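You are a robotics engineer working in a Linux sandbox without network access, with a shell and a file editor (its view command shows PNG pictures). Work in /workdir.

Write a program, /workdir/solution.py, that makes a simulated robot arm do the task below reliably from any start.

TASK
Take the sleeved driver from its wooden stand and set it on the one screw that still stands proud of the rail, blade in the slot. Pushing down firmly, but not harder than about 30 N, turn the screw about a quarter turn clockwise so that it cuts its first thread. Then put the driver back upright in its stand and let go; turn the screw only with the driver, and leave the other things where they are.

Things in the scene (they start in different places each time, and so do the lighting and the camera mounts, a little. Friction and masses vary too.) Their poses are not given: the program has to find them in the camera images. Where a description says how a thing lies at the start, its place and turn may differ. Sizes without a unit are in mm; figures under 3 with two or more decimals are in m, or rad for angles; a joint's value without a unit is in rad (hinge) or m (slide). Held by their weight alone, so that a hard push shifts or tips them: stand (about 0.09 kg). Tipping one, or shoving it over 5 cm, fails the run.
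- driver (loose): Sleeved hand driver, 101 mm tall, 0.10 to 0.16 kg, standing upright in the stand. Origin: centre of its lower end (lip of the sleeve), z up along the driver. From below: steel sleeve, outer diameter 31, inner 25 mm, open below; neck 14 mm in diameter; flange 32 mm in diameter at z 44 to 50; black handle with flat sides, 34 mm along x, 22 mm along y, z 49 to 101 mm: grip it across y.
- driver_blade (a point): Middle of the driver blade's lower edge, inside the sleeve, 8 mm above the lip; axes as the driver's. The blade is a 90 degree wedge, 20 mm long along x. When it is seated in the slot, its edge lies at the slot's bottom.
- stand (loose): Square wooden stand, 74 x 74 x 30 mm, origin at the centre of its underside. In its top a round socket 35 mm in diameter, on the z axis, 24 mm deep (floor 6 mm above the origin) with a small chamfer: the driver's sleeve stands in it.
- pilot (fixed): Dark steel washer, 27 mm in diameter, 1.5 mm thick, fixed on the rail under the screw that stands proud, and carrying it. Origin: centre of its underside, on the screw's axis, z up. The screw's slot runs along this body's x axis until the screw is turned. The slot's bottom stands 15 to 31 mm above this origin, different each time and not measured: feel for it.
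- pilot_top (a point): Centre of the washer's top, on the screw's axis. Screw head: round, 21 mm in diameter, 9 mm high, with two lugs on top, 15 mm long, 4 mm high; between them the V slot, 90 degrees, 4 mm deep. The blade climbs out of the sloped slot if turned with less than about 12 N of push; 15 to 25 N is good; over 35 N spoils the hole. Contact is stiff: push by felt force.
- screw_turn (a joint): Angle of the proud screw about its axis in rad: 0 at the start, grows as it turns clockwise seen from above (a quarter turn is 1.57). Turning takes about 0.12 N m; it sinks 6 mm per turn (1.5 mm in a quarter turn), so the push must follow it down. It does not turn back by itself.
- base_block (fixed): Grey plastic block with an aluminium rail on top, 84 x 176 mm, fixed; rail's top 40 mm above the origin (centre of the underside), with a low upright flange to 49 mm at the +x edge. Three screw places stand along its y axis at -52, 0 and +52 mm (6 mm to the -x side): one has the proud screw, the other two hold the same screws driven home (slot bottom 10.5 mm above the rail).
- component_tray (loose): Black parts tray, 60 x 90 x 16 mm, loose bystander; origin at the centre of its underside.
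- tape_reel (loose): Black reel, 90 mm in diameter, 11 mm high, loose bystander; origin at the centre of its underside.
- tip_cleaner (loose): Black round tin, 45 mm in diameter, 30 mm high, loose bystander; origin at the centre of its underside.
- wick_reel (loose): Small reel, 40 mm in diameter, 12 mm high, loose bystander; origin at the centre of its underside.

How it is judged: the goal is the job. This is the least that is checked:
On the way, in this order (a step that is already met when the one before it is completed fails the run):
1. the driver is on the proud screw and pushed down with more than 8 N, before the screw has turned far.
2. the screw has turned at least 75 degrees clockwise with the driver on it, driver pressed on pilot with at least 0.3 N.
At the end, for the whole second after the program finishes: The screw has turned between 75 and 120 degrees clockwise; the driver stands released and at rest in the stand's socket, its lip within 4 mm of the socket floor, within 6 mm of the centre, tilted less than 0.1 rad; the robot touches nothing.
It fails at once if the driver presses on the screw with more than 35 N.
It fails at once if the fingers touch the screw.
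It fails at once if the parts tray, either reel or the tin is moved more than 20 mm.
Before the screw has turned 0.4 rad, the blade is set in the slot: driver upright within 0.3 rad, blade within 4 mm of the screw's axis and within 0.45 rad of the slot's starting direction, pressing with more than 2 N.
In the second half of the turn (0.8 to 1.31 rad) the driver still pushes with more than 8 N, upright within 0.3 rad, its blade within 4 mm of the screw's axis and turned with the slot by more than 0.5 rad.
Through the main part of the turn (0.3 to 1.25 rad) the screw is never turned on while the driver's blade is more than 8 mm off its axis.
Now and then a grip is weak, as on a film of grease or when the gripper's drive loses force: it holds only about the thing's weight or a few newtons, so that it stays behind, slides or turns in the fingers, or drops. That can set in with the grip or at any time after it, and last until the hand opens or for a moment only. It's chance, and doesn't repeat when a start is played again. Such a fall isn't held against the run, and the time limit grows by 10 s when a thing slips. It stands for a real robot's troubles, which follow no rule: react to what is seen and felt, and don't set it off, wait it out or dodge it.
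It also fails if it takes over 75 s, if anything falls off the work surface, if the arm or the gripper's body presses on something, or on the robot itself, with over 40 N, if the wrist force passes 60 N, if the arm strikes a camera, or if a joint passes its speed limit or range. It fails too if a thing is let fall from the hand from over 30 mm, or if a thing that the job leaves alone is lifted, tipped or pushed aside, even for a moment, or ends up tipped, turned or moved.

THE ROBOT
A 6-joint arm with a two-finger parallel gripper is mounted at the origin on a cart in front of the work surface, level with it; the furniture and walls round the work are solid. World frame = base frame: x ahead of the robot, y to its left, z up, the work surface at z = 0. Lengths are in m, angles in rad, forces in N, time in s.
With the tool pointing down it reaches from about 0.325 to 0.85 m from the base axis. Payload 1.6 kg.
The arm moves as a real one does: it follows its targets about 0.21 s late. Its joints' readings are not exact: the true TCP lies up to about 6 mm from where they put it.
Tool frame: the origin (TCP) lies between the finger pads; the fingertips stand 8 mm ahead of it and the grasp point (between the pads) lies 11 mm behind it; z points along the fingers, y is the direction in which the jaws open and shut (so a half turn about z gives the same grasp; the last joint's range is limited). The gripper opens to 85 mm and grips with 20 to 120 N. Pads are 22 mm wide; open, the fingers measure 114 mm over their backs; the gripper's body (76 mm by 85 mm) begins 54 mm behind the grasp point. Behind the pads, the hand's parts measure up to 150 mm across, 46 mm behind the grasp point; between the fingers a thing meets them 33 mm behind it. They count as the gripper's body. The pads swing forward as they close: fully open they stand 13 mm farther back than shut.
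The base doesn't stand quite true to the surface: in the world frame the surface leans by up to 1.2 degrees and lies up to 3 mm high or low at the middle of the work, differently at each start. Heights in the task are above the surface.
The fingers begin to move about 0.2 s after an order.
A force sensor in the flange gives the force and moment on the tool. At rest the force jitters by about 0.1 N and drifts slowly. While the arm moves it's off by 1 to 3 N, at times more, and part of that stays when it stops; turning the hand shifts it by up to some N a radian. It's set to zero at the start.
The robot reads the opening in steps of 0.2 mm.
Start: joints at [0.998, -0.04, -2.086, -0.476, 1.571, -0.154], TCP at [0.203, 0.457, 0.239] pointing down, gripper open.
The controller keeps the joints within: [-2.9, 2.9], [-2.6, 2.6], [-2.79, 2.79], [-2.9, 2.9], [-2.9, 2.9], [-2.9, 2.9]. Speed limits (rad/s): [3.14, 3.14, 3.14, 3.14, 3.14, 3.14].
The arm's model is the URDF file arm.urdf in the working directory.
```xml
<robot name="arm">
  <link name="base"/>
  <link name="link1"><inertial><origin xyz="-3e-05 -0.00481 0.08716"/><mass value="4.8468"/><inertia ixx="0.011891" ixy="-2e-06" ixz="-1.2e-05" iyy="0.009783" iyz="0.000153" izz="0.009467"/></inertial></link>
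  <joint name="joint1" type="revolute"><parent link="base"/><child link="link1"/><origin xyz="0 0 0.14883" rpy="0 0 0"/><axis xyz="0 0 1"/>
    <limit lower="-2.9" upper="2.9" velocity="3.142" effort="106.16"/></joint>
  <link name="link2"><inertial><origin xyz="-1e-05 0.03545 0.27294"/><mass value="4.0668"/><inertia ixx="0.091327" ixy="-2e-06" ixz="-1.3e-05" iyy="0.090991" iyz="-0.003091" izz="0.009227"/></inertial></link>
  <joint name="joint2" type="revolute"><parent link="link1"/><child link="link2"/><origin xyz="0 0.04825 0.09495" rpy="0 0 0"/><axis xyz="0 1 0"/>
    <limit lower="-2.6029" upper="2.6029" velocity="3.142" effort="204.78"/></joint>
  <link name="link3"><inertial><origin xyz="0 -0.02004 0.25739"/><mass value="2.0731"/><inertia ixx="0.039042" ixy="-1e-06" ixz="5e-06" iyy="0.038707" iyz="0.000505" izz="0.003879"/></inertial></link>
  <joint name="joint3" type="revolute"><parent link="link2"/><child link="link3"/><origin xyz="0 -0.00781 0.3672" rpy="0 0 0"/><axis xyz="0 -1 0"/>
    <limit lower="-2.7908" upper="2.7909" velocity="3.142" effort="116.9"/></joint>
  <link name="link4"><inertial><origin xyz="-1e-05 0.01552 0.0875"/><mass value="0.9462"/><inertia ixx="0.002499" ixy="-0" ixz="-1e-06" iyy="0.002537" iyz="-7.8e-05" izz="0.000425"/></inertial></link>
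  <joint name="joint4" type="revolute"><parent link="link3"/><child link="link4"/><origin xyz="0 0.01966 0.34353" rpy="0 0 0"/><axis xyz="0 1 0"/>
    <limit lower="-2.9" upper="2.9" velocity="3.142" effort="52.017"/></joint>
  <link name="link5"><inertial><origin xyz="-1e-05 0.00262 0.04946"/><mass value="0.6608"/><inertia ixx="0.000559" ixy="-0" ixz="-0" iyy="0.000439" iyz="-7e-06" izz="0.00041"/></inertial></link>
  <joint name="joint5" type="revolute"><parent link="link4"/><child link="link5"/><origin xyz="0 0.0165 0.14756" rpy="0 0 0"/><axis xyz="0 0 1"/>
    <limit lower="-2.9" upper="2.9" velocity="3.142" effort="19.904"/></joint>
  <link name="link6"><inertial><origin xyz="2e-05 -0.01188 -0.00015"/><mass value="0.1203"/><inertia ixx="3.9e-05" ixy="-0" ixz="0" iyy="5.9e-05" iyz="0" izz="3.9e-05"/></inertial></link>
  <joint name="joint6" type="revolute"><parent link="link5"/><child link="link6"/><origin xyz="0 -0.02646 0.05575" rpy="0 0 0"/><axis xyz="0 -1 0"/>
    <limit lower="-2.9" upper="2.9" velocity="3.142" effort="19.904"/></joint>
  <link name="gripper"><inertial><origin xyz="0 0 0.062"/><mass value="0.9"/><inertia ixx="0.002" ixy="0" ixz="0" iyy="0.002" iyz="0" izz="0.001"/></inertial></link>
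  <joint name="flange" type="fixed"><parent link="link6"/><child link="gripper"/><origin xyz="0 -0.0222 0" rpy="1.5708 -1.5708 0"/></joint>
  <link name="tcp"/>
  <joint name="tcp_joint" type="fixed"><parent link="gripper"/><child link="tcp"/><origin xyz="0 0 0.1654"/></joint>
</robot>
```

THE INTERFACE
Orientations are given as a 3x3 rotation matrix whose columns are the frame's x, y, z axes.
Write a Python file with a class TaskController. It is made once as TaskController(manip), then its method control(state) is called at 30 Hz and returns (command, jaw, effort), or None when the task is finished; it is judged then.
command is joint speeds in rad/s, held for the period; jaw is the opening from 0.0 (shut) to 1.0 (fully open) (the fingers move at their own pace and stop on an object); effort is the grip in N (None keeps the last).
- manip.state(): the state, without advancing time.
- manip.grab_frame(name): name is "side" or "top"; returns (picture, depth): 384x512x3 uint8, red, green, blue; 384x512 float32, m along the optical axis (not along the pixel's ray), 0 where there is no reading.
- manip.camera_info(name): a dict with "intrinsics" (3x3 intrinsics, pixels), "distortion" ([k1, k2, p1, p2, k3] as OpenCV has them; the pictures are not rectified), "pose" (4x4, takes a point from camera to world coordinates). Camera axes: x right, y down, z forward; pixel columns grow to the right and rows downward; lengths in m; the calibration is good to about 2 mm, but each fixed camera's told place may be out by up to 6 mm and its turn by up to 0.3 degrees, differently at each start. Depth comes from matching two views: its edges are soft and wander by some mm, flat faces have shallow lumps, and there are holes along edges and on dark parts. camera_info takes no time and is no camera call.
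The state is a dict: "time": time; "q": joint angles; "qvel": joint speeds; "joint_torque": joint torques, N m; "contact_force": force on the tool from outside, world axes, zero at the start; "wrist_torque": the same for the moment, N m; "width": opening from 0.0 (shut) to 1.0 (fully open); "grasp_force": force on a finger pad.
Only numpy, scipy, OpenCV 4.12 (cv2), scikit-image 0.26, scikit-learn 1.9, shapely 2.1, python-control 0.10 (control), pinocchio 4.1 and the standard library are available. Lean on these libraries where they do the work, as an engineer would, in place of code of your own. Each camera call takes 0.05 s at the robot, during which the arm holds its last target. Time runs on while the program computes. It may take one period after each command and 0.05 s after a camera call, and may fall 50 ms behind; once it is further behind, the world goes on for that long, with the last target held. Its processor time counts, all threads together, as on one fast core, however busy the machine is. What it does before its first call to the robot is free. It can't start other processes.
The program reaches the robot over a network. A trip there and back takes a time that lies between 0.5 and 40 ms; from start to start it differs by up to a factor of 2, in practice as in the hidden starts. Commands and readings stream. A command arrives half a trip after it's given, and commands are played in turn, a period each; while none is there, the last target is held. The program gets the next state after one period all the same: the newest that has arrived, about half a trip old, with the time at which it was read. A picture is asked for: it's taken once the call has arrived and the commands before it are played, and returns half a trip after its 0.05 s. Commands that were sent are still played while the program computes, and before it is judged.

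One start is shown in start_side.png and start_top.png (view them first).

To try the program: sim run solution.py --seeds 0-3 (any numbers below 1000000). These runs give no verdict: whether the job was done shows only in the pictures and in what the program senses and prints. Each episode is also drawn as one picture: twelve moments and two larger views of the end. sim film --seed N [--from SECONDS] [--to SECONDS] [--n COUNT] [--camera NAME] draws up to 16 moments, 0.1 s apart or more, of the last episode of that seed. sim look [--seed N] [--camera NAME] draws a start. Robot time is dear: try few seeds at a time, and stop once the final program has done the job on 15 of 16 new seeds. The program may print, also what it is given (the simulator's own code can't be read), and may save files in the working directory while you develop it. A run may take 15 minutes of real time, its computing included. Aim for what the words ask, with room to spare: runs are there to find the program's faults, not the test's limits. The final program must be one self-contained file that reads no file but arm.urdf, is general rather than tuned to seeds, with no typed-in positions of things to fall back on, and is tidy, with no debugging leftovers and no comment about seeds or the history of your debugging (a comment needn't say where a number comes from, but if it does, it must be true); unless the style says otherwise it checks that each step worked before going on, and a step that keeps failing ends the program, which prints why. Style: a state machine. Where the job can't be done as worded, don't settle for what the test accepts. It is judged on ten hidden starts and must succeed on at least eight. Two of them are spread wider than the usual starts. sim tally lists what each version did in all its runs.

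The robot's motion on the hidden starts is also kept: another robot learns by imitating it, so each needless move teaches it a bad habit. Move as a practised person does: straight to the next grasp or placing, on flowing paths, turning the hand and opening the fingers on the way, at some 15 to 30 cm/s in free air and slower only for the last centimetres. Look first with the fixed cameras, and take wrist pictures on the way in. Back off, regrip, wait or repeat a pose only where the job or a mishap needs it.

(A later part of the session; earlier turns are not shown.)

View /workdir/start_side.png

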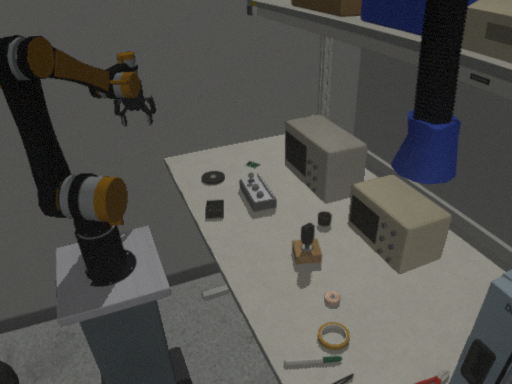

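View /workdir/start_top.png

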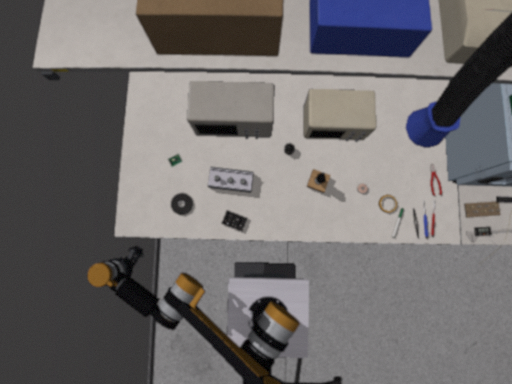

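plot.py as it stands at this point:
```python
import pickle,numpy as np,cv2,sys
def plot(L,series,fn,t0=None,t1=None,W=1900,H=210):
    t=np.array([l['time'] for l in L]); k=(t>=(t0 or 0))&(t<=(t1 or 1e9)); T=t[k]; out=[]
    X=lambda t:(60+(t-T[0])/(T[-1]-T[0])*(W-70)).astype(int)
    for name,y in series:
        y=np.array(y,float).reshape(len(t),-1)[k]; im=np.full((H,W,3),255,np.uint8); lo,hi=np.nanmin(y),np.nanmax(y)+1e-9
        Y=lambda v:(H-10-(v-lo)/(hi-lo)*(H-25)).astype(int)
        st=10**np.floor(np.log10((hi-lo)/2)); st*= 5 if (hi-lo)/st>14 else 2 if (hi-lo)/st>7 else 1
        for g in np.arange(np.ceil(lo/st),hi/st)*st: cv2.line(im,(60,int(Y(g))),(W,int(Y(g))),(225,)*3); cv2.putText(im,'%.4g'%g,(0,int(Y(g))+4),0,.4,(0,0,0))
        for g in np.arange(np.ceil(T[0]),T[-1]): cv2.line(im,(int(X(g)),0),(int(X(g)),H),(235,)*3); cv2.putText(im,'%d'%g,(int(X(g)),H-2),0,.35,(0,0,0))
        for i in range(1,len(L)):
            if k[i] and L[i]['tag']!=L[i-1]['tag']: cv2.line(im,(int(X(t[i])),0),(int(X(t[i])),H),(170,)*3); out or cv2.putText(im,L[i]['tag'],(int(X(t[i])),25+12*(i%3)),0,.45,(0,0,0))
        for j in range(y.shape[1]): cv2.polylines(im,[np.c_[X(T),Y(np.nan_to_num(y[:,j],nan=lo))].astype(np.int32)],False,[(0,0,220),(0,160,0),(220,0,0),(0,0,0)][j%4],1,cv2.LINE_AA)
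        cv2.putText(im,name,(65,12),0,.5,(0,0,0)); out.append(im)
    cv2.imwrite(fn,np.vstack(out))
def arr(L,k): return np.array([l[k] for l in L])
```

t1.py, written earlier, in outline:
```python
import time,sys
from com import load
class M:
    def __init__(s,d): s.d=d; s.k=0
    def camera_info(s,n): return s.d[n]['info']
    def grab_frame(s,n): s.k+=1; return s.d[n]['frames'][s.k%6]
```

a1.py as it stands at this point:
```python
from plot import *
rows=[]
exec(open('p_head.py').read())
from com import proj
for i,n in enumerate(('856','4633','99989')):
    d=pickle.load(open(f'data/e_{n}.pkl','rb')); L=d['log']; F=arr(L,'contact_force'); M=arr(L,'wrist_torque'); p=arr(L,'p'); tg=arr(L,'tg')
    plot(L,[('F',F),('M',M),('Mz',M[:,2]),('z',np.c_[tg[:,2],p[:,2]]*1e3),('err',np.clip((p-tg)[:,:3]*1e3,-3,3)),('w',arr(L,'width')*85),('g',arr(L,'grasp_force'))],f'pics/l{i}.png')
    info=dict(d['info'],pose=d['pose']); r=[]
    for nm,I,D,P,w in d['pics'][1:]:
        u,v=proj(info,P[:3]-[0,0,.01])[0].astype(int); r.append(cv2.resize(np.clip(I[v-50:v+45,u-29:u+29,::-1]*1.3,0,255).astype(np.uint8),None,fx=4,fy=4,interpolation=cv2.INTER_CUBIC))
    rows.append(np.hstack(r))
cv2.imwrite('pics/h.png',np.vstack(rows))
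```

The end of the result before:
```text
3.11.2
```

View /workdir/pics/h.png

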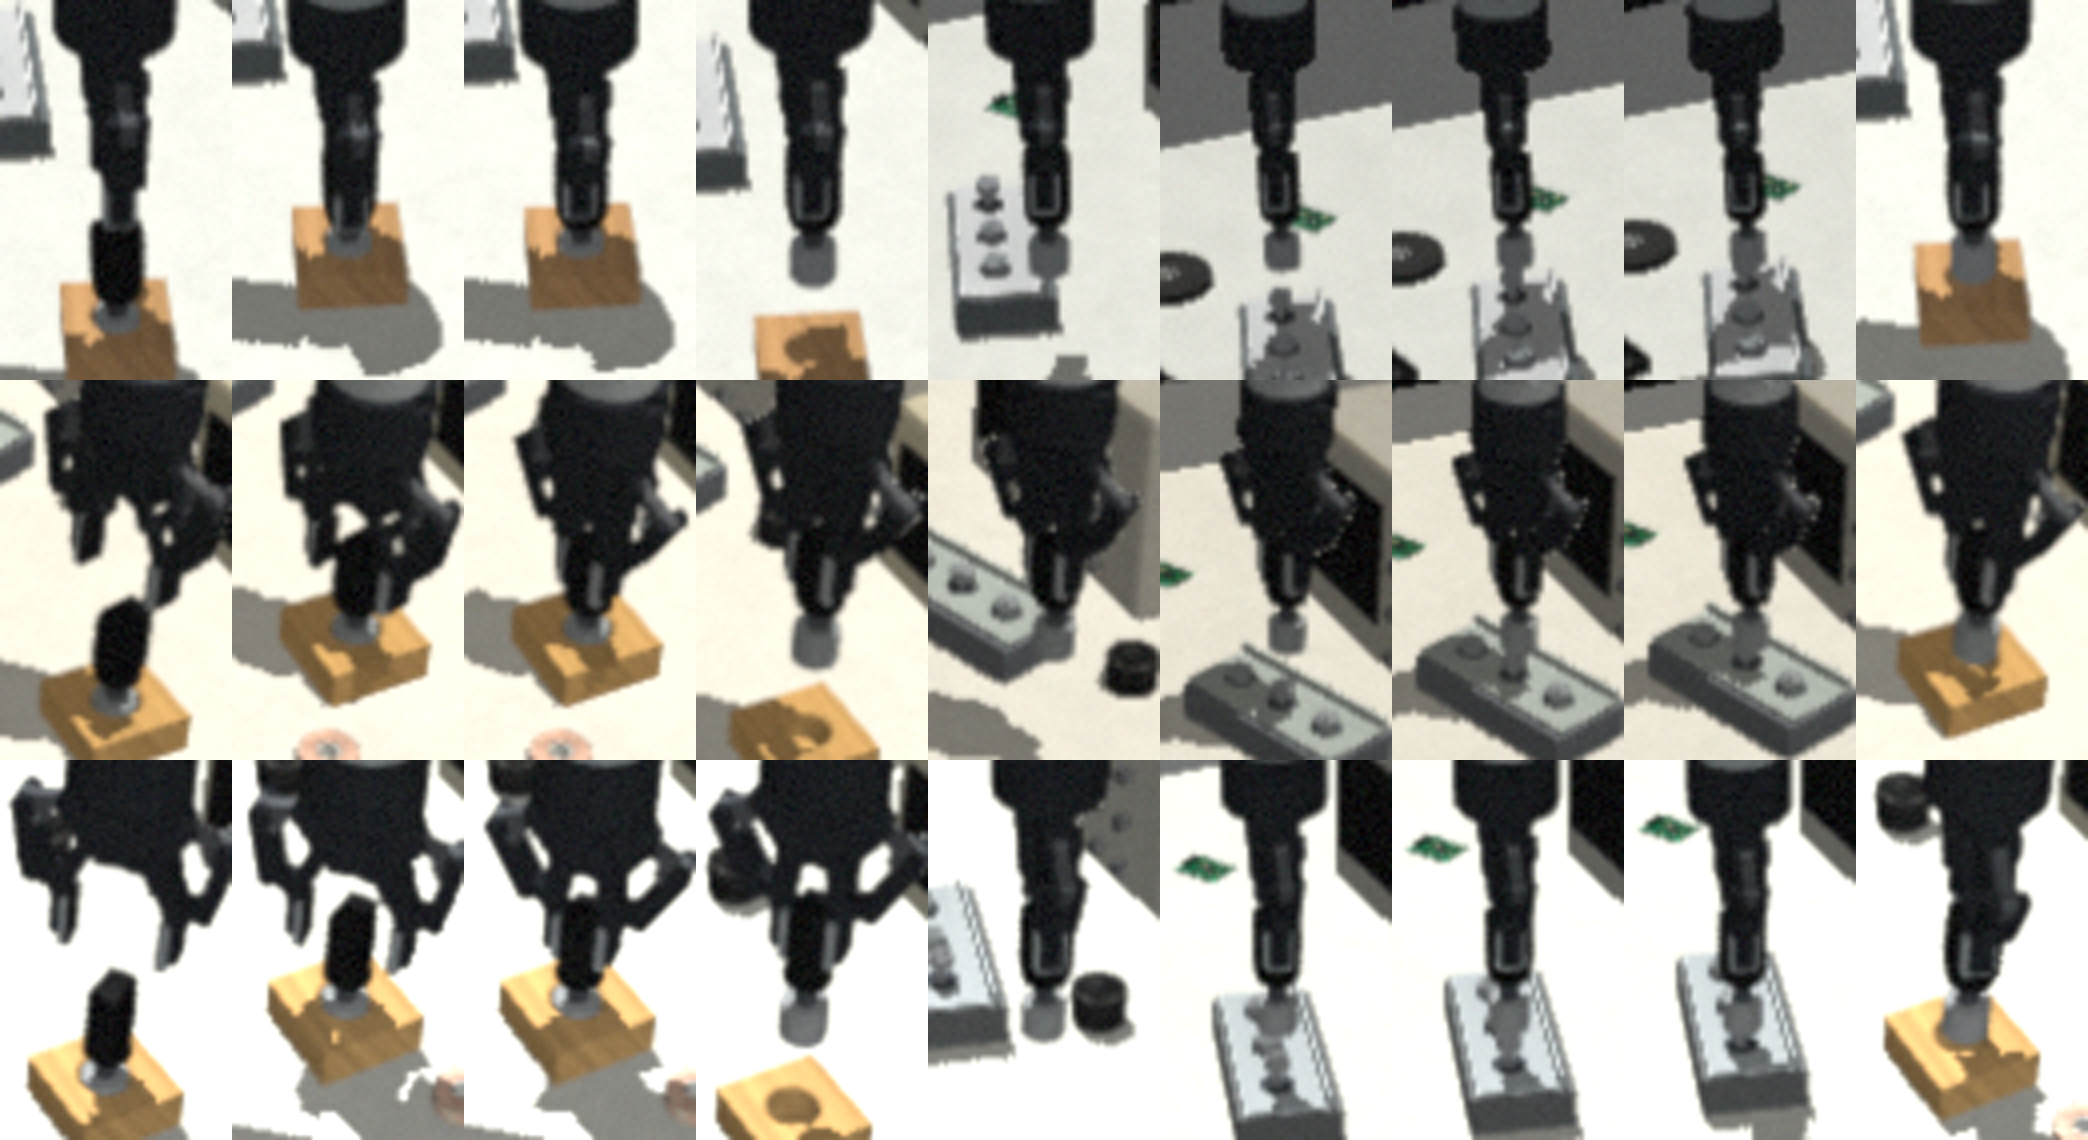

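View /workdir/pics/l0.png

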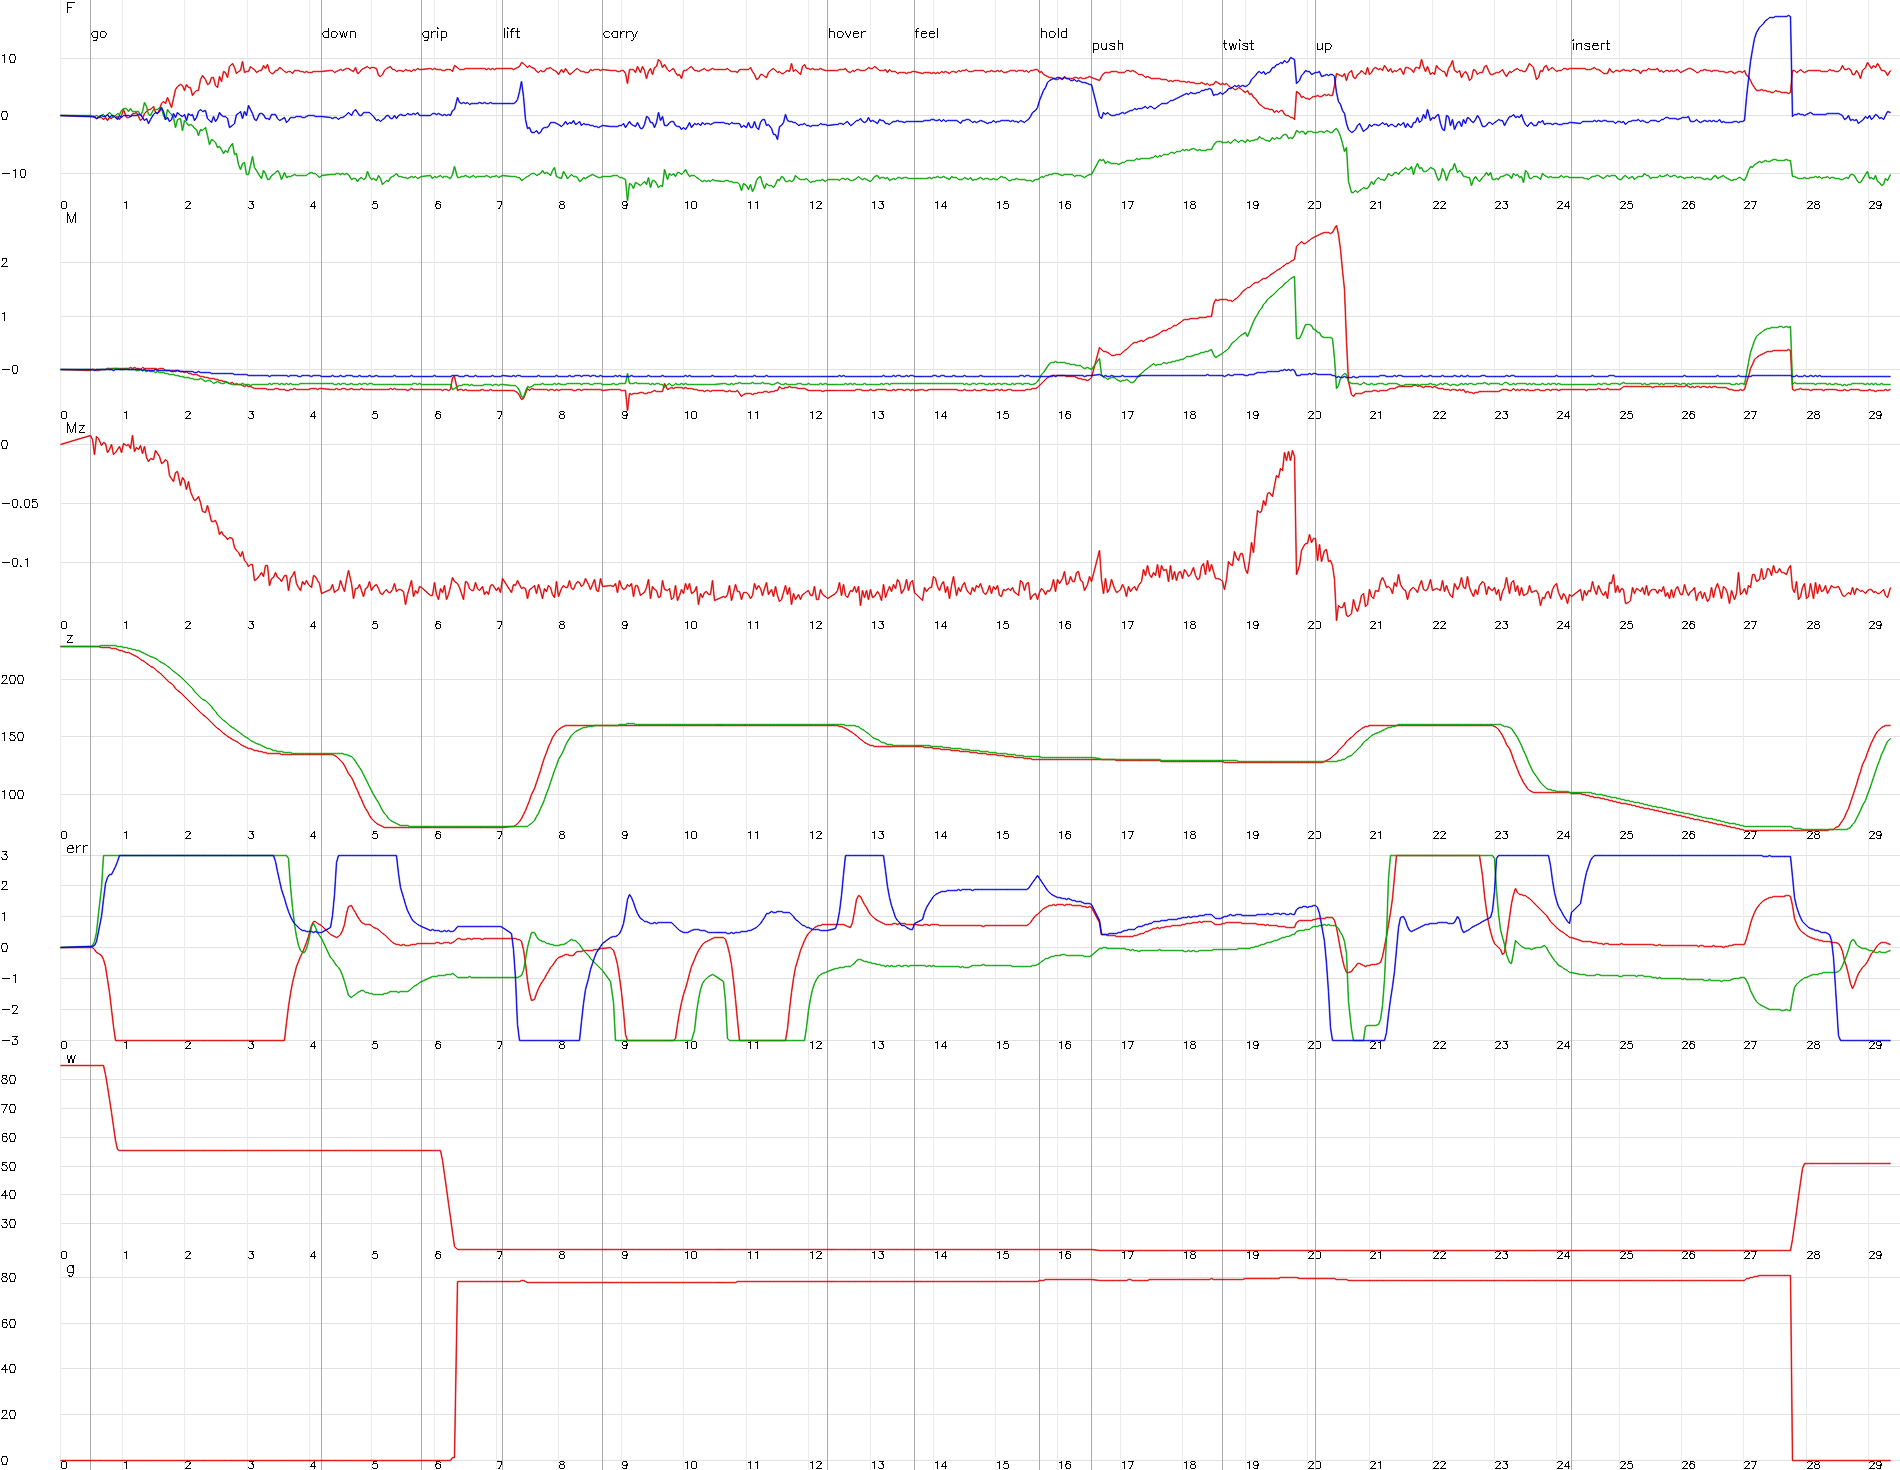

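```bash
cd /workdir; cat > a2.py <<'E'
from plot import *
import matplotlib; matplotlib.use('Agg'); import matplotlib.pyplot as P
f,ax=P.subplots(7,3,figsize=(20,17))
for i,n in enumerate(('856','4633','99989')):
    d=pickle.load(open(f'data/e_{n}.pkl','rb')); L=d['log']; F=arr(L,'contact_force'); M=arr(L,'wrist_torque'); p=arr(L,'p'); tg=arr(L,'tg'); t=arr(L,'time'); tag=arr(L,'tag')
    a=np.where(tag=='feel')[0][0]; b=np.where(tag=='up')[0][0]+20; k=slice(a,b); F0=F[a:a+15].mean(0); M0=M[a:a+15].mean(0)
    ax[0,i].plot(t[k],F[k]-F0); ax[1,i].plot(t[k],(M[k]-M0)[:,:2]); ax[2,i].plot(t[k],(M[k]-M0)[:,2]); ax[3,i].plot(t[k],(np.c_[tg[k,2],p[k,2]]-d['meta'][6]-.065)*1e3); ax[3,i].set_ylim(-12,8)
    ax[4,i].plot(t[k],(p-tg)[k,:2]*1e3)
    g=np.isin(tag,['go','carry','lift','down','hover']); ax[5,i].plot(p[g,3],F[g],'.',ms=2); ax[6,i].plot(p[g,3],M[g],'.',ms=2)
    print(arr(L,'width')[a]*85, arr(L,'q')[[0,a]], np.diff(t)[:5], (p-tg)[a])
for a in ax.ravel(): a.grid()
P.tight_layout(); P.savefig('pics/l.png')
E
python3 a2.py
```

View /workdir/pics/l.png

```text
21.140515222482435 [[ 0.99934081 -0.03978218 -2.08633731 -0.4734117   1.5713424  -0.15383444]
 [ 0.17423241  0.19820526 -2.1550931  -0.78420001  1.58266713  0.51802395]] [0.4917 0.0333 0.0333 0.0334 0.0333] [ 0.00073763 -0.0005852   0.00077218 -0.00111754]
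21.140515222482435 [[ 0.99936598 -0.03797747 -2.08869558 -0.47345423  1.57256413 -0.1537918 ]
 [ 0.00732018  0.40666612 -1.90468358 -0.72974165  1.56840852 -0.30471354]] [0.5583 0.0334 0.0333 0.0333 0.0334] [ 0.00184944 -0.0010586   0.00296222 -0.00114063]
20.96434426229508 [[ 0.99837297 -0.03976694 -2.08634879 -0.47338537  1.57089288 -0.15377917]
 [-0.20771576  0.16132112 -2.20982833 -0.80508522  1.58749252  0.07806999]] [0.625  0.0333 0.0334 0.0333 0.0333] [ 5.23598543e-04 -2.23831605e-04  7.78284209e-04 -7.99246211e-05]
```

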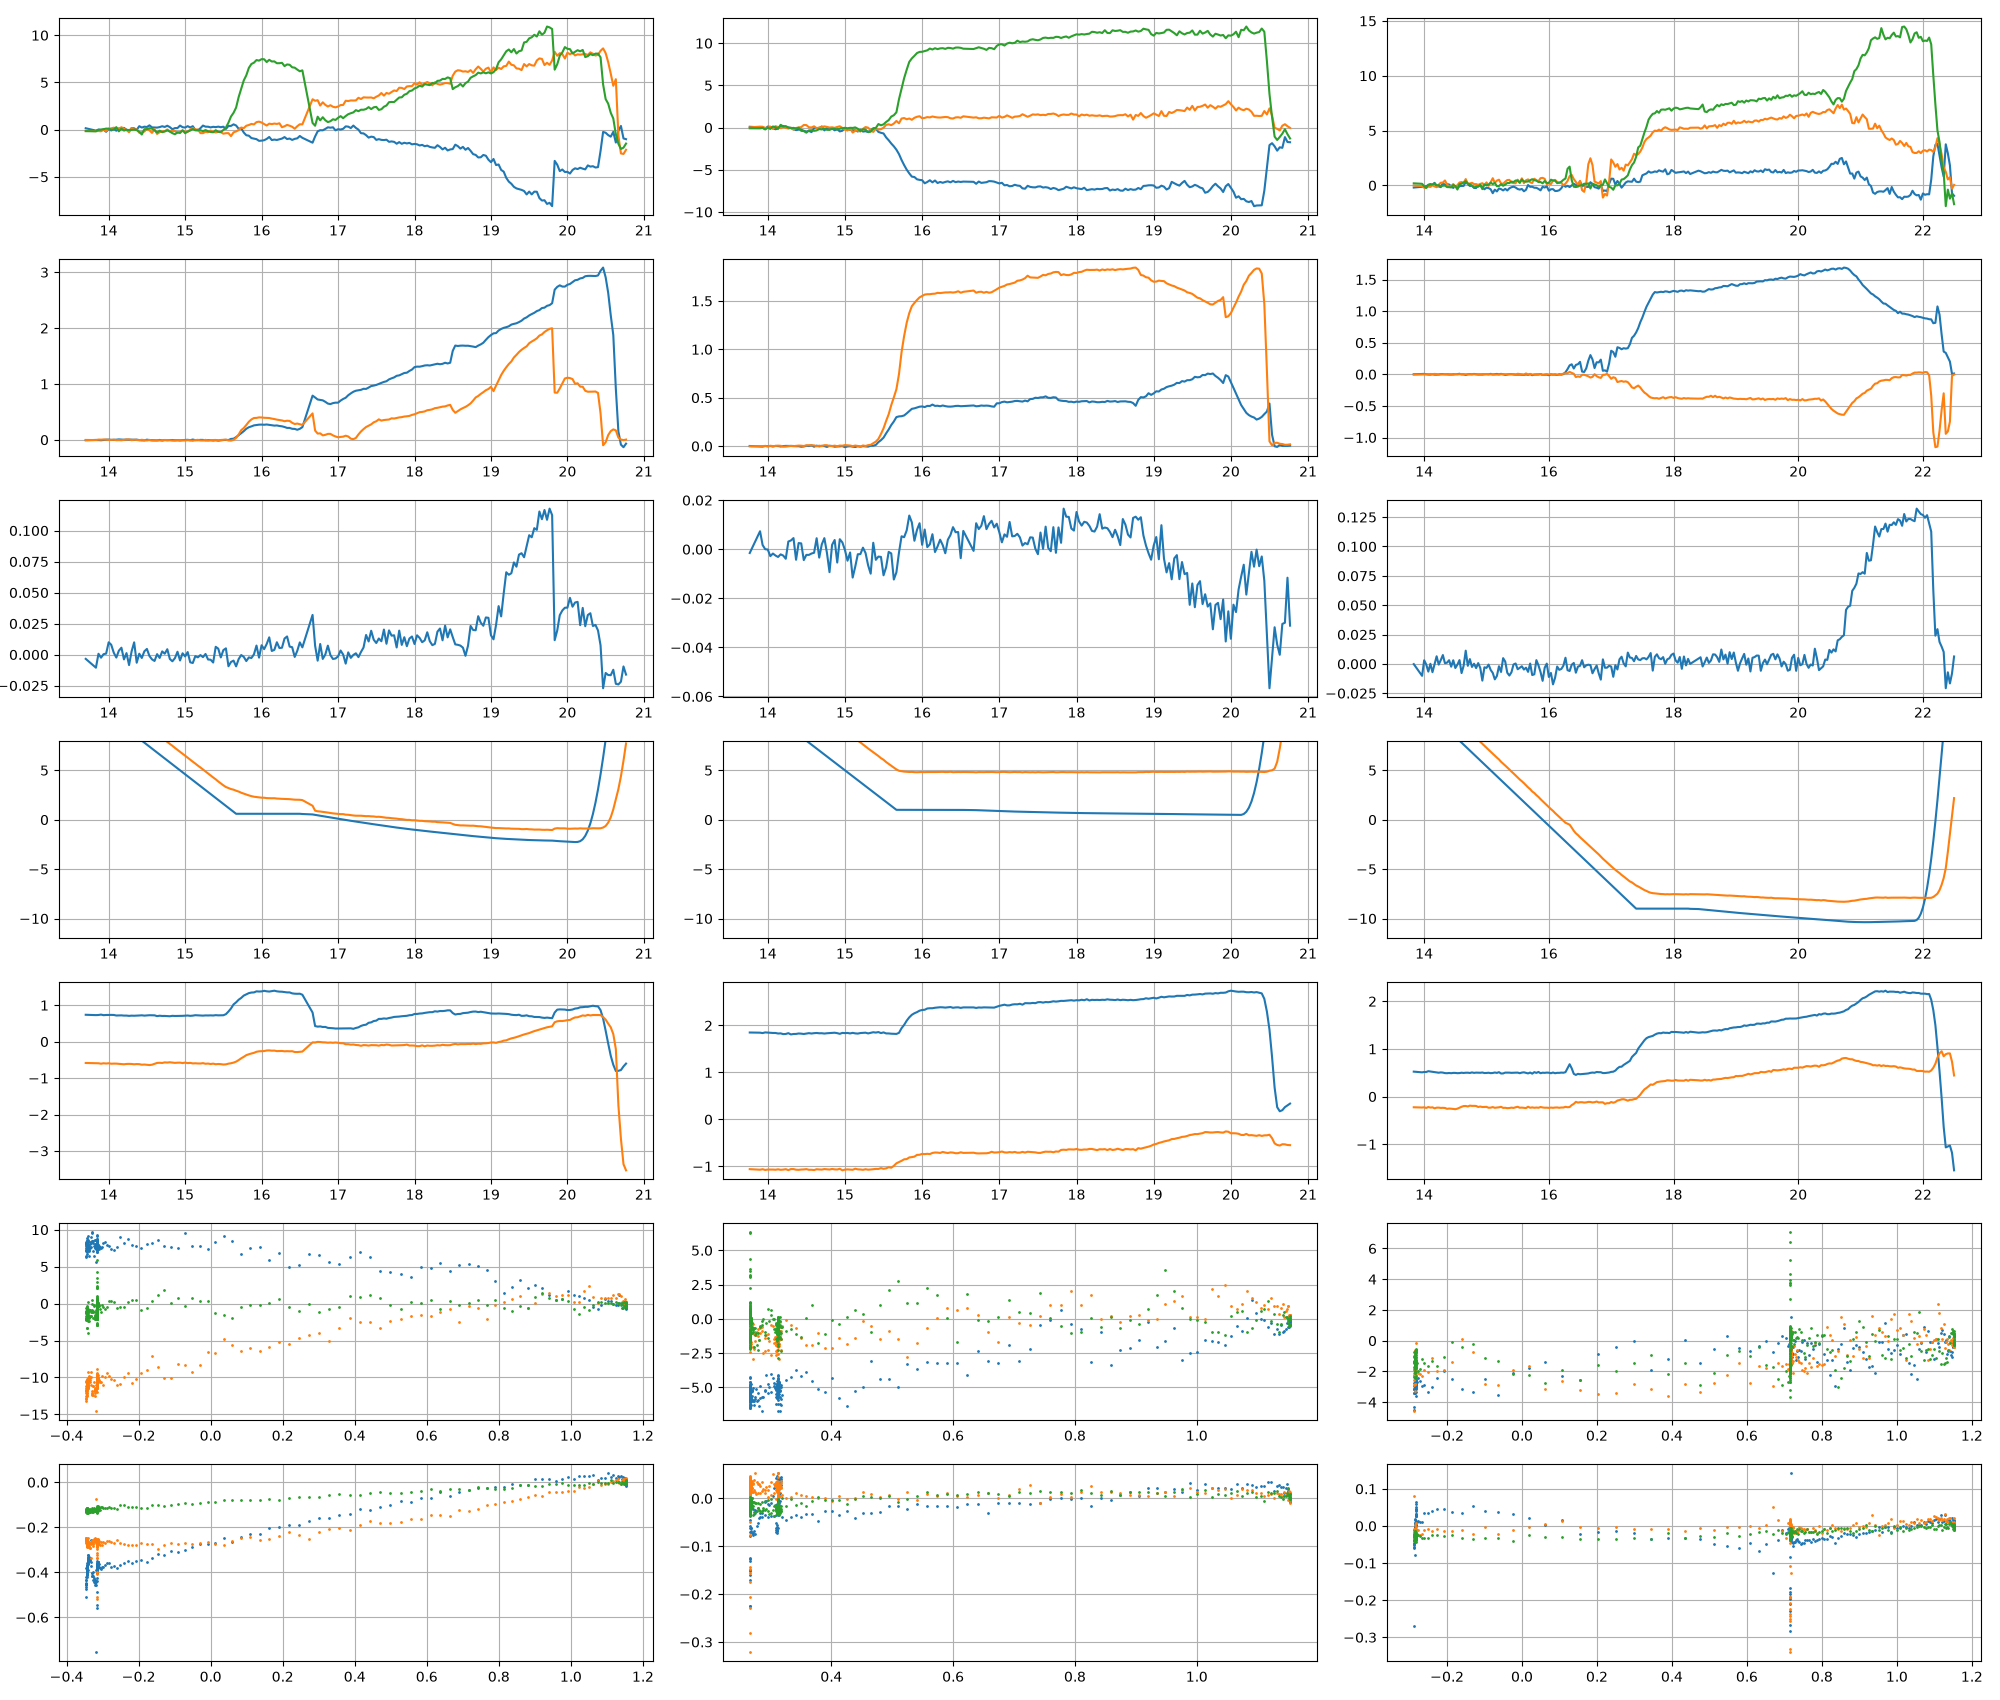

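```bash
cd /workdir; cat > a3.py <<'E'
from t1 import *
from plot import arr
def held_model(z,yaw):
    parts=[cylinder(15.5,0,SLEEVE_TOP)]+DRIVER_UPPER[:3]+[np.vstack([octagon(15,11,2,50),octagon(17,16,3,62),octagon(17,16,3,94)])]
    return lambda p: placed(parts,p[0],p[1],yaw,z)
R=[]
for i,n in enumerate(('856','4633','99989')):
    d=pickle.load(open(f'data/e_{n}.pkl','rb')) if 'pickle' in dir() else __import__('pickle').load(open(f'data/e_{n}.pkl','rb'))
    class MM_: camera_info=lambda s,n: dict(d['info'],pose=d['pose'])
    v=View(MM_(),'side'); P={p[0]:p for p in d['pics']}; bg=P['bg'][1]; zg=P['grip'][3][2]-.006; a,b,sy,hy,A,B,h,by=d['meta']
    print('stand side - FK',(b-P['grip'][3][:2])*1e3,'screw side - FK touch',(B-P['touch'][3][:2])*1e3, 'hy',hy,by); r=[]
    for nm in('lift','mid','high','hover'):
        _,v.image,v.depth,p,w=P[nm]; v.update_points(); z=p[2]-zg
        gain=np.median(v.image.sum(2)/(bg.sum(2)+1))
        model=held_model(z,p[3]); x=p[:2]+(b-P['grip'][3][:2])
        for mg in(5,3):
            sk=Sketch(v,placed([cylinder(15.5,0,48)],*x,0,z),mg,bg*gain); x,e=sk.fit(model,x,[.3e-3]*2)
        # depth check
        q=v.points.reshape(-1,3); q=q[np.isfinite(q[:,0])]-[*x,z]; u=v.pose[:2,3]-x; u/=np.linalg.norm(u); al=q[:,:2]@u; la=q[:,:2]@[-u[1],u[0]]
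        k=(abs(la)<.009)&(q[:,2]>.006)&(q[:,2]<.024)&(abs(al-.014)<.015)
        print(nm,'gain %.3f'%gain,(x-p[:2])*1e3,'err %.3f'%e,'depth res %.1f'%(np.median(np.hypot(al,la)[k]-.0155)*1e3),k.sum())
        r.append(show(sk,model,x)[70:230].reshape(160,3,320,3)[:,:,80:240].reshape(160,-1,3))
    R.append(np.hstack(r))
cv2.imwrite('pics/h.png',np.vstack(R))
E
python3 a3.py
```

View /workdir/pics/h.png

```text
stand side - FK [-2.7  1. ] screw side - FK touch [-4.3  0.9] hy 2.827876470651482 -0.34265340193258426
lift gain 1.120 [-4.9 -3. ] err 0.049 depth res -5.7 41
mid gain 1.048 [-1.5  0.3] err 0.035 depth res -0.8 35
high gain 1.020 [0.3 0. ] err 0.034 depth res 2.8 21
hover gain 1.022 [-0.3 -1.5] err 0.038 depth res 0.2 26
stand side - FK [ 2.9 -4.5] screw side - FK touch [ 2.  -3.9] hy 0.2681431165557861 0.31317667895042883
lift gain 1.163 [ 3.9 -3.5] err 0.050 depth res -1.1 38
mid gain 1.091 [ 5.5 -2.1] err 0.037 depth res 0.4 34
high gain 1.052 [ 7.2 -2.6] err 0.036 depth res 0.7 27
hover gain 1.059 [ 6.3 -3.8] err 0.042 depth res -2.9 28
stand side - FK [-1.6  2.1] screw side - FK touch [-3.   0.4] hy 0.7156548054327739 -0.285648540381154
lift gain 1.147 [-4. -1.] err 0.049 depth res -6.4 37
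mid gain 1.097 [-1.3  3. ] err 0.037 depth res -0.2 32
high gain 1.049 [-0.6  2.6] err 0.038 depth res 2.5 42
hover gain 1.054 [-0.8  3. ] err 0.040 depth res 1.8 39
```

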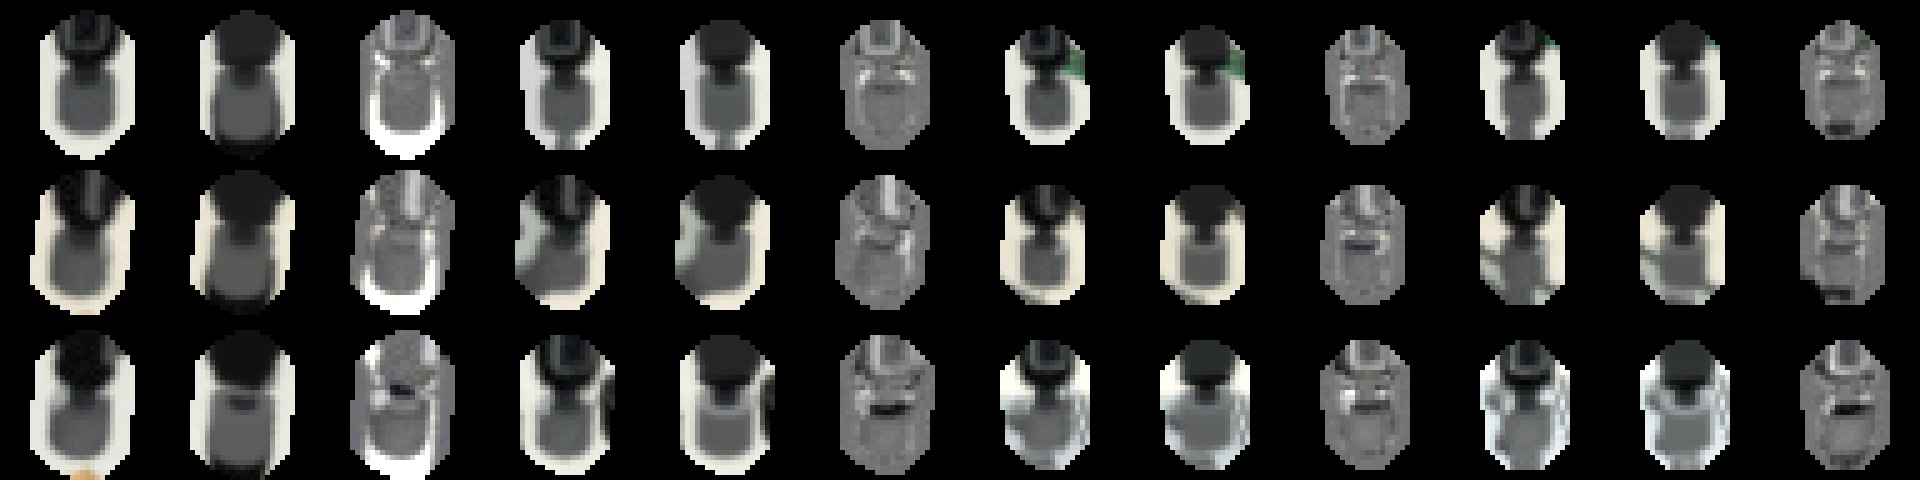

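```bash
cd /workdir; cat > a4.py <<'E'
from t1 import *
from plot import arr
import pickle
np.set_printoptions(precision=3,suppress=True,linewidth=170)
its=[]
def mod(g,z,yaw):
    parts=[cylinder(g[0],0,g[1]),circle(g[0],g[1]),cylinder(g[2],g[1],g[3]),cylinder(g[4],g[3],50),np.vstack([octagon(15,11,2,50),octagon(17,16,3,62),octagon(17,16,3,94)])]
    return lambda p: placed(parts,p[0],p[1],yaw,z)
g=np.array([15.5,26,7,44,16.])
for i,n in enumerate(('856','4633','99989')):
    d=pickle.load(open(f'data/e_{n}.pkl','rb'))
    class MM_: camera_info=lambda s,n: dict(d['info'],pose=d['pose'])
    P={p[0]:p for p in d['pics']}; bg=P['bg'][1]; zg=P['grip'][3][2]-.006; b=d['meta'][1]
    for nm in('mid','high'):
        v=View(MM_(),'side');_,v.image,v.depth,p,w=P[nm]; v.update_points(); z=p[2]-zg
        gain=np.median(v.image.sum(2)/(bg.sum(2)+1)); x=p[:2]+(b-P['grip'][3][:2])
        for mg in(5,3):
            sk=Sketch(v,placed([cylinder(15.5,0,44)],*x,0,z),mg,bg*gain); x,e=sk.fit(mod(g,z,p[3]),x,[.3e-3]*2)
        its.append([sk,x,z,p])
    L=d['log']; k=np.isin(arr(L,'tag'),['go','carry']); y=arr(L,'p')[k,3]; dy=y-y[0]
    for key in('wrist_torque','contact_force'):
        M=arr(L,key)[k]; T=np.array([m@rot_z(a) for m,a in zip(M,y)])
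        for nm,Y in(('world',M),('tool',T)):
            A=np.c_[dy,np.ones(len(y))]; w=np.linalg.lstsq(A,Y,rcond=None)[0]; mid=(dy<dy.min()*.3)&(dy>dy.min()*.7); print(key,nm,w[0],w[1],(Y-A@w)[mid].mean(0))
def res(u): return np.concatenate([(it[0].difference(mod(u[:5],it[2],it[3][3])(u[5+2*i:7+2*i]*1e-3+it[1]))*it[0].weights).ravel() for i,it in enumerate(its)])
r=optimize.least_squares(lambda u:res(u-100),np.r_[g,np.zeros(12)]+100,diff_step=.002); print(r.x-100,r.cost)
a=Arm(); a.begin(np.array([0.998,-0.04,-2.086,-0.476,1.571,-0.154]),np.eye(4)); a.lean*=0; q=a.q
for x in np.arange(.5,.24,-.03):
    for _ in range(5): q=a.solve(np.array([x,0,.12,0]),q)
    print(x,q)
E
python3 a4.py
```

```text
wrist_torque world [0.295 0.174 0.085] [ 0.051 -0.018  0.004] [ 0.038 -0.048  0.006]
wrist_torque tool [0.193 0.264 0.085] [-0.005  0.017  0.004] [-0.044  0.042  0.006]
contact_force world [-5.082  8.509  0.869] [0.578 1.752 0.207] [1.22  1.272 0.429]
contact_force tool [-7.501  5.437  0.869] [-0.242 -0.033  0.207] [-1.295 -1.08   0.429]
wrist_torque world [ 0.044 -0.018  0.037] [0.018 0.006 0.013] [-0.007 -0.005  0.014]
wrist_torque tool [ 0.034 -0.047  0.037] [ 0.017 -0.013  0.013] [-0.003  0.004  0.014]
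contact_force world [5.963 2.604 1.148] [-0.187  0.941  0.284] [0.603 0.404 0.515]
contact_force tool [7.424 0.897 1.148] [0.922 1.179 0.284] [0.796 0.726 0.515]
wrist_torque world [-0.007  0.016  0.018] [-0.013  0.006 -0.006] [-0.015 -0.002 -0.006]
wrist_torque tool [-0.006  0.016  0.018] [-0.009  0.011 -0.006] [-0.017  0.007 -0.006]
contact_force world [1.927 1.342 0.93 ] [-0.017 -0.162 -0.183] [ 0.436 -0.731 -0.261]
contact_force tool [1.513 2.187 0.93 ] [-0.224  0.489 -0.183] [-0.286 -0.361 -0.261]
[15.114 24.365  7.548 44.797 15.728 -0.173 -0.646 -0.038  0.021 -0.189 -0.489 -0.191 -0.351 -0.336 -0.584 -0.398 -0.817] 3.3048571534991424
Traceback (most recent call last):
  File "/workdir/a4.py", line 27, in <module>
    a=Arm(); a.begin(np.array([0.998,-0.04,-2.086,-0.476,1.571,-0.154]),np.eye(4)); a.lean*=0; q=a.q
      ^^^
NameError: name 'Arm' is not defined. Did you mean: 'arr'?
```

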